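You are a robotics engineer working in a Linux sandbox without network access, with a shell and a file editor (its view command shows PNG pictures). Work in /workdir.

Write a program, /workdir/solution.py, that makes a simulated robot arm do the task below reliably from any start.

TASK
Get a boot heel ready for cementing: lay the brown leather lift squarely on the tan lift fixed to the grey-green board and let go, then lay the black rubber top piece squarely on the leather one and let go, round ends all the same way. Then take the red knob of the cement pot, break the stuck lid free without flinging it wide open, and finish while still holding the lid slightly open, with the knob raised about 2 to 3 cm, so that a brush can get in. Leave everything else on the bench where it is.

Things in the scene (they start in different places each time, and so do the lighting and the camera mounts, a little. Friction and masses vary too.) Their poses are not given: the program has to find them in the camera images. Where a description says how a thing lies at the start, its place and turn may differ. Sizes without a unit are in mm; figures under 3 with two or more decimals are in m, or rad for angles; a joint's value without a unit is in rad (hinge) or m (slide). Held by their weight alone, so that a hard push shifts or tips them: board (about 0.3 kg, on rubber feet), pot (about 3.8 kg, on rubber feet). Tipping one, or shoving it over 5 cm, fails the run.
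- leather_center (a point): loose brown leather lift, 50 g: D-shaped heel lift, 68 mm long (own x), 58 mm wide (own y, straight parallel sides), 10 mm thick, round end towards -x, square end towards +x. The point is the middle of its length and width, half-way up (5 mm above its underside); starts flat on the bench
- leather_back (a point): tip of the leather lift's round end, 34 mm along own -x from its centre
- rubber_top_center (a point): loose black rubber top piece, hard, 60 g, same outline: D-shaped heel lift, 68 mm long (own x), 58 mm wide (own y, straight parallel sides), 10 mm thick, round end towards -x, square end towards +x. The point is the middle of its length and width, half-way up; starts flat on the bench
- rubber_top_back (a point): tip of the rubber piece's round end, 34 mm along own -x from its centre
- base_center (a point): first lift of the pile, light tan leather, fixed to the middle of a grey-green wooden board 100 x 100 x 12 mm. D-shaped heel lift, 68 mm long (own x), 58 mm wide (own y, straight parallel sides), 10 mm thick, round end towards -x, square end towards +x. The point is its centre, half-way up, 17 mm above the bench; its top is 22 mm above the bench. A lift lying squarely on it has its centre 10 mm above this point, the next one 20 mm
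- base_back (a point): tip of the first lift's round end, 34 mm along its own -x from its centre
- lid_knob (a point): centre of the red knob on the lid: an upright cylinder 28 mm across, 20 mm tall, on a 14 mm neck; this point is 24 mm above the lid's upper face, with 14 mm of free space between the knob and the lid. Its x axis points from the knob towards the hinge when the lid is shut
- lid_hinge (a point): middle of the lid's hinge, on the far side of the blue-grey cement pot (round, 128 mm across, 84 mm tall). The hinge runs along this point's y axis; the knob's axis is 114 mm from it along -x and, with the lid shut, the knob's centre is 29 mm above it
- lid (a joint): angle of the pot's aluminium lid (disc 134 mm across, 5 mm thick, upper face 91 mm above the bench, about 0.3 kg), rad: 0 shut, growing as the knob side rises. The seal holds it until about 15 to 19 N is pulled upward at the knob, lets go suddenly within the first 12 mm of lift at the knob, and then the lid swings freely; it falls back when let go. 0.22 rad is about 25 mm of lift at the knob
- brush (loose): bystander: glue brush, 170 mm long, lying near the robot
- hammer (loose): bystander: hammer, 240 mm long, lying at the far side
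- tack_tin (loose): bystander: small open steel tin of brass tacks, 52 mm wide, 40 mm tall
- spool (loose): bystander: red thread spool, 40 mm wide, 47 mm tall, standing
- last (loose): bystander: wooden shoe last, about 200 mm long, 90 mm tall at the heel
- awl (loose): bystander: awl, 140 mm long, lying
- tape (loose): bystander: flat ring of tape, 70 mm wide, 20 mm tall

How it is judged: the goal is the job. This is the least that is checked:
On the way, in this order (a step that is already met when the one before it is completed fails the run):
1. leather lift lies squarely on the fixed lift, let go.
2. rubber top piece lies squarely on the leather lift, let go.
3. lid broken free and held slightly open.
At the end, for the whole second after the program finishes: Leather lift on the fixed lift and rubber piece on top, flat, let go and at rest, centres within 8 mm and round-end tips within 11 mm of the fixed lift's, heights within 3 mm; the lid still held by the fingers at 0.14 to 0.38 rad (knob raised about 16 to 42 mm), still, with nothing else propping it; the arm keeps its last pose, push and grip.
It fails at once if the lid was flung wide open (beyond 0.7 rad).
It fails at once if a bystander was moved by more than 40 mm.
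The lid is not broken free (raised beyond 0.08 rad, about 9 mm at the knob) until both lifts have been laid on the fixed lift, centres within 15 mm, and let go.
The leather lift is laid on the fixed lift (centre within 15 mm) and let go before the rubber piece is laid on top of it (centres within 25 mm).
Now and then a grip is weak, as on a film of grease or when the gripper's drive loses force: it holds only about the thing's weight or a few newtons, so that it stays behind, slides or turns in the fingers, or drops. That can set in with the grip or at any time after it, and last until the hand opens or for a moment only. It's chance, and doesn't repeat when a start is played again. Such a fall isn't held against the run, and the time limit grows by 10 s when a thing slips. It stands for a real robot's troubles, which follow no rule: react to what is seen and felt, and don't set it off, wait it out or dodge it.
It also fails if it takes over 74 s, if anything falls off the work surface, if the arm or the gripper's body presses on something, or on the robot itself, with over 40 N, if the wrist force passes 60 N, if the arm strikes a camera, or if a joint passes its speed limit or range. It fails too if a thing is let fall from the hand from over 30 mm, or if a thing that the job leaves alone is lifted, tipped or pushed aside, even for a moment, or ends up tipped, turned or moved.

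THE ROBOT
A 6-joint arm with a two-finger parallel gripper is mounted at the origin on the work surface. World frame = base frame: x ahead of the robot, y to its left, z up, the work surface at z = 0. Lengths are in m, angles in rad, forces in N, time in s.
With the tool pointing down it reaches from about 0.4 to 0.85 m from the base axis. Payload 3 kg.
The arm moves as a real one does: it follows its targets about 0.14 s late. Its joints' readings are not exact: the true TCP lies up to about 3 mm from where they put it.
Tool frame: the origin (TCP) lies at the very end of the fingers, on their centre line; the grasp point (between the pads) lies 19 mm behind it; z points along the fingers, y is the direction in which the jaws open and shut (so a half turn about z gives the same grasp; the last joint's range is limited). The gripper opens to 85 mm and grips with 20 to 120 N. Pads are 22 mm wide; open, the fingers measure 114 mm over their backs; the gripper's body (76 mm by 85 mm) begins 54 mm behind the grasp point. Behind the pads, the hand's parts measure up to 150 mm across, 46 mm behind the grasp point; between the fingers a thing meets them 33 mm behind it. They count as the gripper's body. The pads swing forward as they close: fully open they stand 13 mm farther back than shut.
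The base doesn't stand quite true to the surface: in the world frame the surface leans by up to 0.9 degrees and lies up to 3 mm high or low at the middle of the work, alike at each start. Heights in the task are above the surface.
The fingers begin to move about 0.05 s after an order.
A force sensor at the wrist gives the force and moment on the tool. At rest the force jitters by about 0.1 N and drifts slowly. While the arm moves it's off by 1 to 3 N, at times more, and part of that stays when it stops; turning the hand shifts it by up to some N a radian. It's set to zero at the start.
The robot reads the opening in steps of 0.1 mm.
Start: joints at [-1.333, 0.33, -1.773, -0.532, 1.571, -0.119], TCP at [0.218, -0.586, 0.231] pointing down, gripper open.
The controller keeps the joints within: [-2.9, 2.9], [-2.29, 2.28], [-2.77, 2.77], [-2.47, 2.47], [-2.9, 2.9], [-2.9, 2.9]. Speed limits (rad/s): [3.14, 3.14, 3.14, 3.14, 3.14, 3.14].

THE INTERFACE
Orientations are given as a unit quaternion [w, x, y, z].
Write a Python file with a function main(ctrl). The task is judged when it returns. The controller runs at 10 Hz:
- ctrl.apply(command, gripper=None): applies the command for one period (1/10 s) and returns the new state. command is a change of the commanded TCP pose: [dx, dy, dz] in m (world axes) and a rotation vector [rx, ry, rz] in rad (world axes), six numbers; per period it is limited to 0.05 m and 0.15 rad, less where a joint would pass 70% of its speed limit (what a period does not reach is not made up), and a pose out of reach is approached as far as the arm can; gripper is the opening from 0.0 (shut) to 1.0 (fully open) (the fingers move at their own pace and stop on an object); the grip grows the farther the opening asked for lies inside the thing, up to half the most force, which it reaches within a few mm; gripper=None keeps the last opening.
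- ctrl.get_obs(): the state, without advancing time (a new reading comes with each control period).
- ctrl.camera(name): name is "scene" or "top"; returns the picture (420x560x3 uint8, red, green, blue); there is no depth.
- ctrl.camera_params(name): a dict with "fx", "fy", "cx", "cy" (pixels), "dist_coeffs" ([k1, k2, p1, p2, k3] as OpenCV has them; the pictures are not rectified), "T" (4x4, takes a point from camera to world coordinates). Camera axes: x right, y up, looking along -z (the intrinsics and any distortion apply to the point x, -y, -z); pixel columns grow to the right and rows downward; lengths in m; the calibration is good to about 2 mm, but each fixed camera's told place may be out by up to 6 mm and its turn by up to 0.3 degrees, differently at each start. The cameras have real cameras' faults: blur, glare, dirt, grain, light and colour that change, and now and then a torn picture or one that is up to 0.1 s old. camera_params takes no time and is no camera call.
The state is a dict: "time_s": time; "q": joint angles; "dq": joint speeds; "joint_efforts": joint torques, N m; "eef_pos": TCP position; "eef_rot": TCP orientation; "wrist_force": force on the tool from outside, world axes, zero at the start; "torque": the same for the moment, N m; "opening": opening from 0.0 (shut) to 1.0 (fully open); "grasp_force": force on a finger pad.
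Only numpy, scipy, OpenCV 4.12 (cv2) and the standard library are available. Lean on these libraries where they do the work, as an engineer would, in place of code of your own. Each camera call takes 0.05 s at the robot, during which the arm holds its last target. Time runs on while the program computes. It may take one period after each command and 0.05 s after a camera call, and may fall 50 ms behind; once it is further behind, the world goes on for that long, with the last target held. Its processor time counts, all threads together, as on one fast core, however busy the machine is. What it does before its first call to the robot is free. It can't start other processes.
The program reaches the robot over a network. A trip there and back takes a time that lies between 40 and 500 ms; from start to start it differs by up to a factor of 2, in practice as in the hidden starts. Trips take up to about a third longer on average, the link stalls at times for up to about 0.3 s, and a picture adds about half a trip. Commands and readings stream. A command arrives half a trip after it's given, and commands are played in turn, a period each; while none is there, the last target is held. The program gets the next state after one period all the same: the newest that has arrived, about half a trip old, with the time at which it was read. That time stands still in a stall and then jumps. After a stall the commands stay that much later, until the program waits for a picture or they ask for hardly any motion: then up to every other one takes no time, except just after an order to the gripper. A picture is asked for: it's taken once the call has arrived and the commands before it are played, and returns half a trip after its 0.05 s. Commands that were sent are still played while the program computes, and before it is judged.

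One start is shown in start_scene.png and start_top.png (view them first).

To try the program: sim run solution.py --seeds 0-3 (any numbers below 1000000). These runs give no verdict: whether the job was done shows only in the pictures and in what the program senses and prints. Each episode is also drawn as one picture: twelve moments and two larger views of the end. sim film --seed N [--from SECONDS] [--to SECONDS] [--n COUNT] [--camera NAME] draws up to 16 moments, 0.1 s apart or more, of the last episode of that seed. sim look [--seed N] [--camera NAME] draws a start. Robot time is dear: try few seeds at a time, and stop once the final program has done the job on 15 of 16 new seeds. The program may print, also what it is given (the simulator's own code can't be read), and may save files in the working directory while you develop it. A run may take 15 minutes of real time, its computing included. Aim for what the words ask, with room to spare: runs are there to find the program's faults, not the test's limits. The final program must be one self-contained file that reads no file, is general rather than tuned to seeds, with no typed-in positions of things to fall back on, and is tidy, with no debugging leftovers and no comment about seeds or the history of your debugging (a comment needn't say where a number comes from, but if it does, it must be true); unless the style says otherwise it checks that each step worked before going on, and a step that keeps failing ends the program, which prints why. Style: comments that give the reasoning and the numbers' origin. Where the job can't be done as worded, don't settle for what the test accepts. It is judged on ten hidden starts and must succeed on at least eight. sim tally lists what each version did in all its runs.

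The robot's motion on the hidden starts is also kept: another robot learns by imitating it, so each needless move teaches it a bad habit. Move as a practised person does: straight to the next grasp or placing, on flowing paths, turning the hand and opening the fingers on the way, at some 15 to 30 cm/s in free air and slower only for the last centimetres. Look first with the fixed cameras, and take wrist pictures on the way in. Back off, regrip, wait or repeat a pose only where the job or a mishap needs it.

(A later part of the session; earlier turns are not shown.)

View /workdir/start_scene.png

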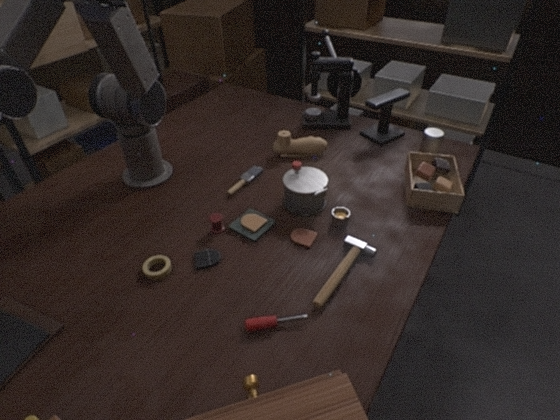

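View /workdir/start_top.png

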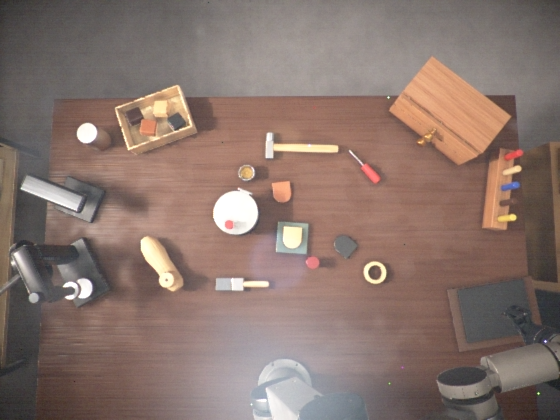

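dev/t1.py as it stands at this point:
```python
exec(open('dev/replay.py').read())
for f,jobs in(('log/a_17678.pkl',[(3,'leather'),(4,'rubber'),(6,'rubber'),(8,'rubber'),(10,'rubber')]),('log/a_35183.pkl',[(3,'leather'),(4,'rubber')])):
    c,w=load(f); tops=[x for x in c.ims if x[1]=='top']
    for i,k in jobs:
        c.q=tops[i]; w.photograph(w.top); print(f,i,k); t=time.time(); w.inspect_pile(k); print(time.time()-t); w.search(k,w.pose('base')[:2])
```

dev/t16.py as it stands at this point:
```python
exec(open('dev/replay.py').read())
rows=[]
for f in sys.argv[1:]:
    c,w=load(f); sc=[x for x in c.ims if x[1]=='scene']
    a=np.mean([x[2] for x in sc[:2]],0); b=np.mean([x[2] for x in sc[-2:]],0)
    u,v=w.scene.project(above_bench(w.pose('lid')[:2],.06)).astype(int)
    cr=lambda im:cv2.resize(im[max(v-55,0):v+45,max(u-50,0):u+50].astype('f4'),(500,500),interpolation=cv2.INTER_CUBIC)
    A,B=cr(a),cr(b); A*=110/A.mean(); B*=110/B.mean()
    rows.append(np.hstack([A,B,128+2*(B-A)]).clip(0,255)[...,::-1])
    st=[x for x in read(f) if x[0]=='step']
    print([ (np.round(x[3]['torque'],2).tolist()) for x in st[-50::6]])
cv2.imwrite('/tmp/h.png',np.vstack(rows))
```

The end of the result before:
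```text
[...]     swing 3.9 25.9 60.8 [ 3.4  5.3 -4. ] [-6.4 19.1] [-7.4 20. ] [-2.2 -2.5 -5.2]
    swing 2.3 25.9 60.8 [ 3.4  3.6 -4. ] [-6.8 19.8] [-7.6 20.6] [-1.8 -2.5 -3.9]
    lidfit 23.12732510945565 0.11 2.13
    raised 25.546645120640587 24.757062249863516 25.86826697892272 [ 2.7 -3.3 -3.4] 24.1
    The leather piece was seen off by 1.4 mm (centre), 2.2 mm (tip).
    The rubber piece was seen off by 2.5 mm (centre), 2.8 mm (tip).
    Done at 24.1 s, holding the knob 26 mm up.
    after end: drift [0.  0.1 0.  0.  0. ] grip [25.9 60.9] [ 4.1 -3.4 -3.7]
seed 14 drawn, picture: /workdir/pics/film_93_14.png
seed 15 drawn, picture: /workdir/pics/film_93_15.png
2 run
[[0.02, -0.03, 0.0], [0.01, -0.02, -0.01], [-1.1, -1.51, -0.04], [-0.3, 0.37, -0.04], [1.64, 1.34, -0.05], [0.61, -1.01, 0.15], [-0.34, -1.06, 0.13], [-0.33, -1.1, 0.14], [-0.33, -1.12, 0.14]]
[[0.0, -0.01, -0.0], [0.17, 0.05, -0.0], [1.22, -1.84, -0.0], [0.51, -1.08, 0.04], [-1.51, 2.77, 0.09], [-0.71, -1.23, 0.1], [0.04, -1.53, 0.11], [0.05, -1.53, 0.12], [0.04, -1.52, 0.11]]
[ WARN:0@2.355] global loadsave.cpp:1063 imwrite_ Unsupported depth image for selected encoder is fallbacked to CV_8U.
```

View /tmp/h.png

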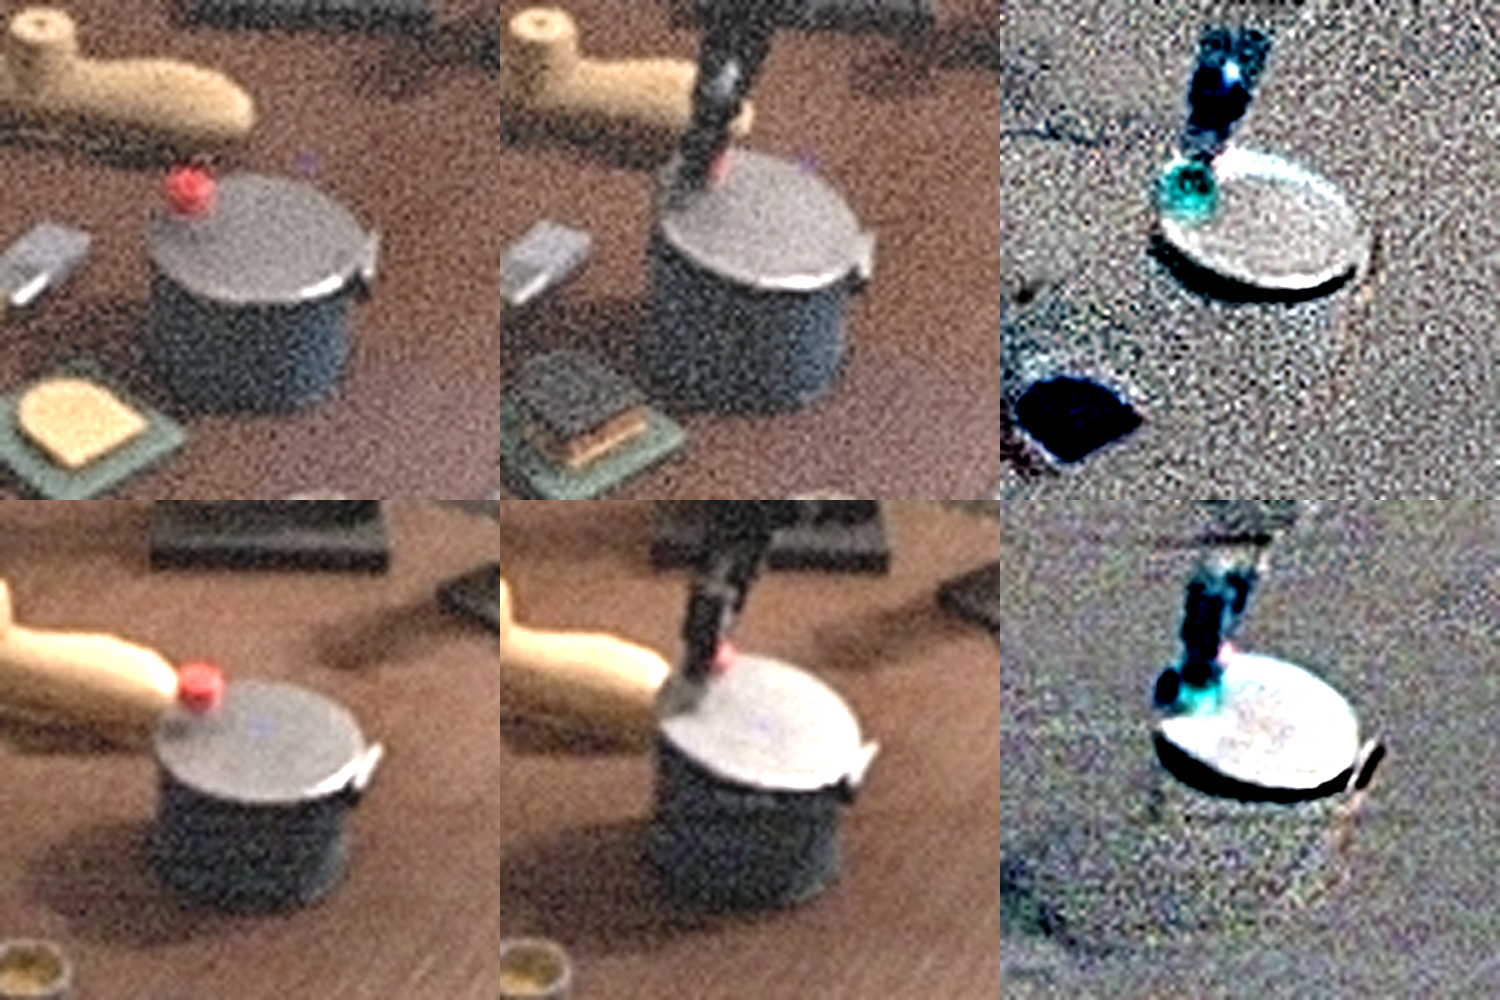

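```bash
cd /workdir && cat > dev/t18.py <<'EOF'
exec(open('dev/replay.py').read())
ims=[]
for f in sorted(glob.glob('log/[bclmno]_*')):
    if '18734' in f: continue
    c,w=load(f); G=[]; dbg=lambda *a:G.append(a[1]) if a[0]=='fits' else 0
    tops=[x for x in c.ims if x[1]=='top']; sc=[x for x in c.ims if x[1]=='scene']
    dr=[(m.pose_in(w.top)-m.pose_in(w.scene))[:2]*1e3 for m in w.landmarks[2:]]
    ry=w.pose('rubber')[2]; w.assume_laid('leather')
    c.q=tops[-1]; w.photograph(w.top); w.measure('rubber',[w.top],[w.seen['base'].pose_in(w.top)])
    w.scene.develop([x[2] for x in sc[-2:]]); w.measure('rubber',[w.scene],[w.seen['base'].pose_in(w.scene)])
    print(f,'yaw %4.0f rub %4.0f'%(wrap(w.pose('base')[2])*57.3,wrap(ry)*57.3),[(g[0][0],g[0][1]) for g in G],w.pose('base')[:2]*1e3)
    row=[]
    for cam,im in((w.top,tops[-1][2]),(w.scene,np.mean([x[2] for x in sc[-2:]],0).astype('u1'))):
        b=w.seen['base'].pose_in(cam); u,v=cam.project(above_bench(b[:2],.03)).astype(int)
        im=cv2.remap(im,*cam.undistortion,cv2.INTER_CUBIC); im=cv2.resize(im[v-25:v+25,u-25:u+25],None,fx=6,fy=6,interpolation=cv2.INTER_CUBIC)
        cv2.polylines(im,[np.int32((cam.project(above_bench(placed(LIFT,b),.042))-[u-25,v-25]+.5)*6)],True,(0,255,0)); row.append(im[...,::-1])
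    ims.append(np.hstack(row))
while len(ims)%3: ims.append(ims[0]*0)
cv2.imwrite('/tmp/h.png',np.vstack([np.hstack(ims[i:i+3]) for i in range(0,len(ims),3)])); print(w.top.position,w.scene.position)
EOF
OMP_NUM_THREADS=1 python3 dev/t18.py
```

View /tmp/h.png

```text
log/b_17678.pkl yaw   18 rub  -68 [(array([-2.3,  1.3]), 0.2), (array([ 0.8, -1.9]), 1.3)] [697.6  -6.3]
log/b_29107.pkl yaw  -17 rub  153 [(array([-0.4, -3.9]), 0.8), (array([-0.3, -4.6]), -0.7)] [490.3 -27.4]
log/b_42137.pkl yaw    4 rub  117 [(array([-0.7, -1.6]), 2.6), (array([ 1.9, -0.3]), 2.0)] [668.8 -43.9]
log/c_14474.pkl yaw  -11 rub  177 [(array([-1. ,  0.5]), -3.6), (array([ 7., -7.]), -0.9)] [ 535.2 -254.9]
log/c_27631.pkl yaw   -9 rub   90 [(array([-1.2,  0.5]), 1.1), (array([-0.3, -2.8]), 1.4)] [ 490.9 -279.7]
log/c_28044.pkl yaw   11 rub   11 [(array([-1.2, -2.4]), -0.9), (array([-0.6, -1.8]), -0.2)] [ 459.1 -294.6]
log/c_49631.pkl yaw   12 rub  -19 [(array([-0.7, -0.1]), 0.4), (array([2.2, 3.2]), 2.7)] [503.9   9.2]
log/c_54485.pkl yaw  -14 rub  -57 [(array([ 1.3, -0.3]), 4.5), (array([ 6. , -1.8]), 0.8)] [ 482.7 -173.4]
log/c_54798.pkl yaw   -5 rub  141 [(array([ 2.2, -1. ]), 0.6), (array([ 4.5, -2.4]), 0.0)] [ 586.7 -156. ]
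log/l_24640.pkl yaw  -19 rub   83 [(array([ 2.7, -2.2]), 2.9), (array([ 9.4, -3.9]), 7.2)] [499.6 -23.4]
log/l_37266.pkl yaw  -13 rub  -82 [(array([-2.1,  0.3]), 0.5), (array([-2.3, -1.7]), -0.3)] [ 597.7 -189.8]
log/m_37266.pkl yaw  -13 rub  -82 [(array([-2.2,  0.4]), 0.9), (array([-2. , -1.8]), 0.6)] [ 597.7 -189.8]
log/m_51965.pkl yaw  -10 rub   60 [(array([-2. , -0.6]), 2.5), (array([-1.1,  2.2]), -1.6)] [477.6 -72.7]
log/n_48832.pkl yaw   15 rub -137 [(array([-3.5,  0.8]), -0.2), (array([-8.2, -4.3]), 1.2)] [ 633.8 -118.7]
log/n_51965.pkl yaw  -10 rub   60 [(array([-4., -1.]), 0.1), (array([-2.2,  2. ]), -0.4)] [477.6 -72.7]
log/o_25097.pkl yaw  -18 rub -140 [(array([-2.3,  0.3]), -1.7), (array([-8.6, -2.8]), -0.6)] [494.3  67.6]
log/o_48832.pkl yaw   15 rub -137 [(array([-3.4,  0.1]), -0.4), (array([-8. , -3.7]), 0.4)] [ 633.8 -118.7]
[ 0.4 -0.   1.2] [ 1.  -0.7  0.8]
```

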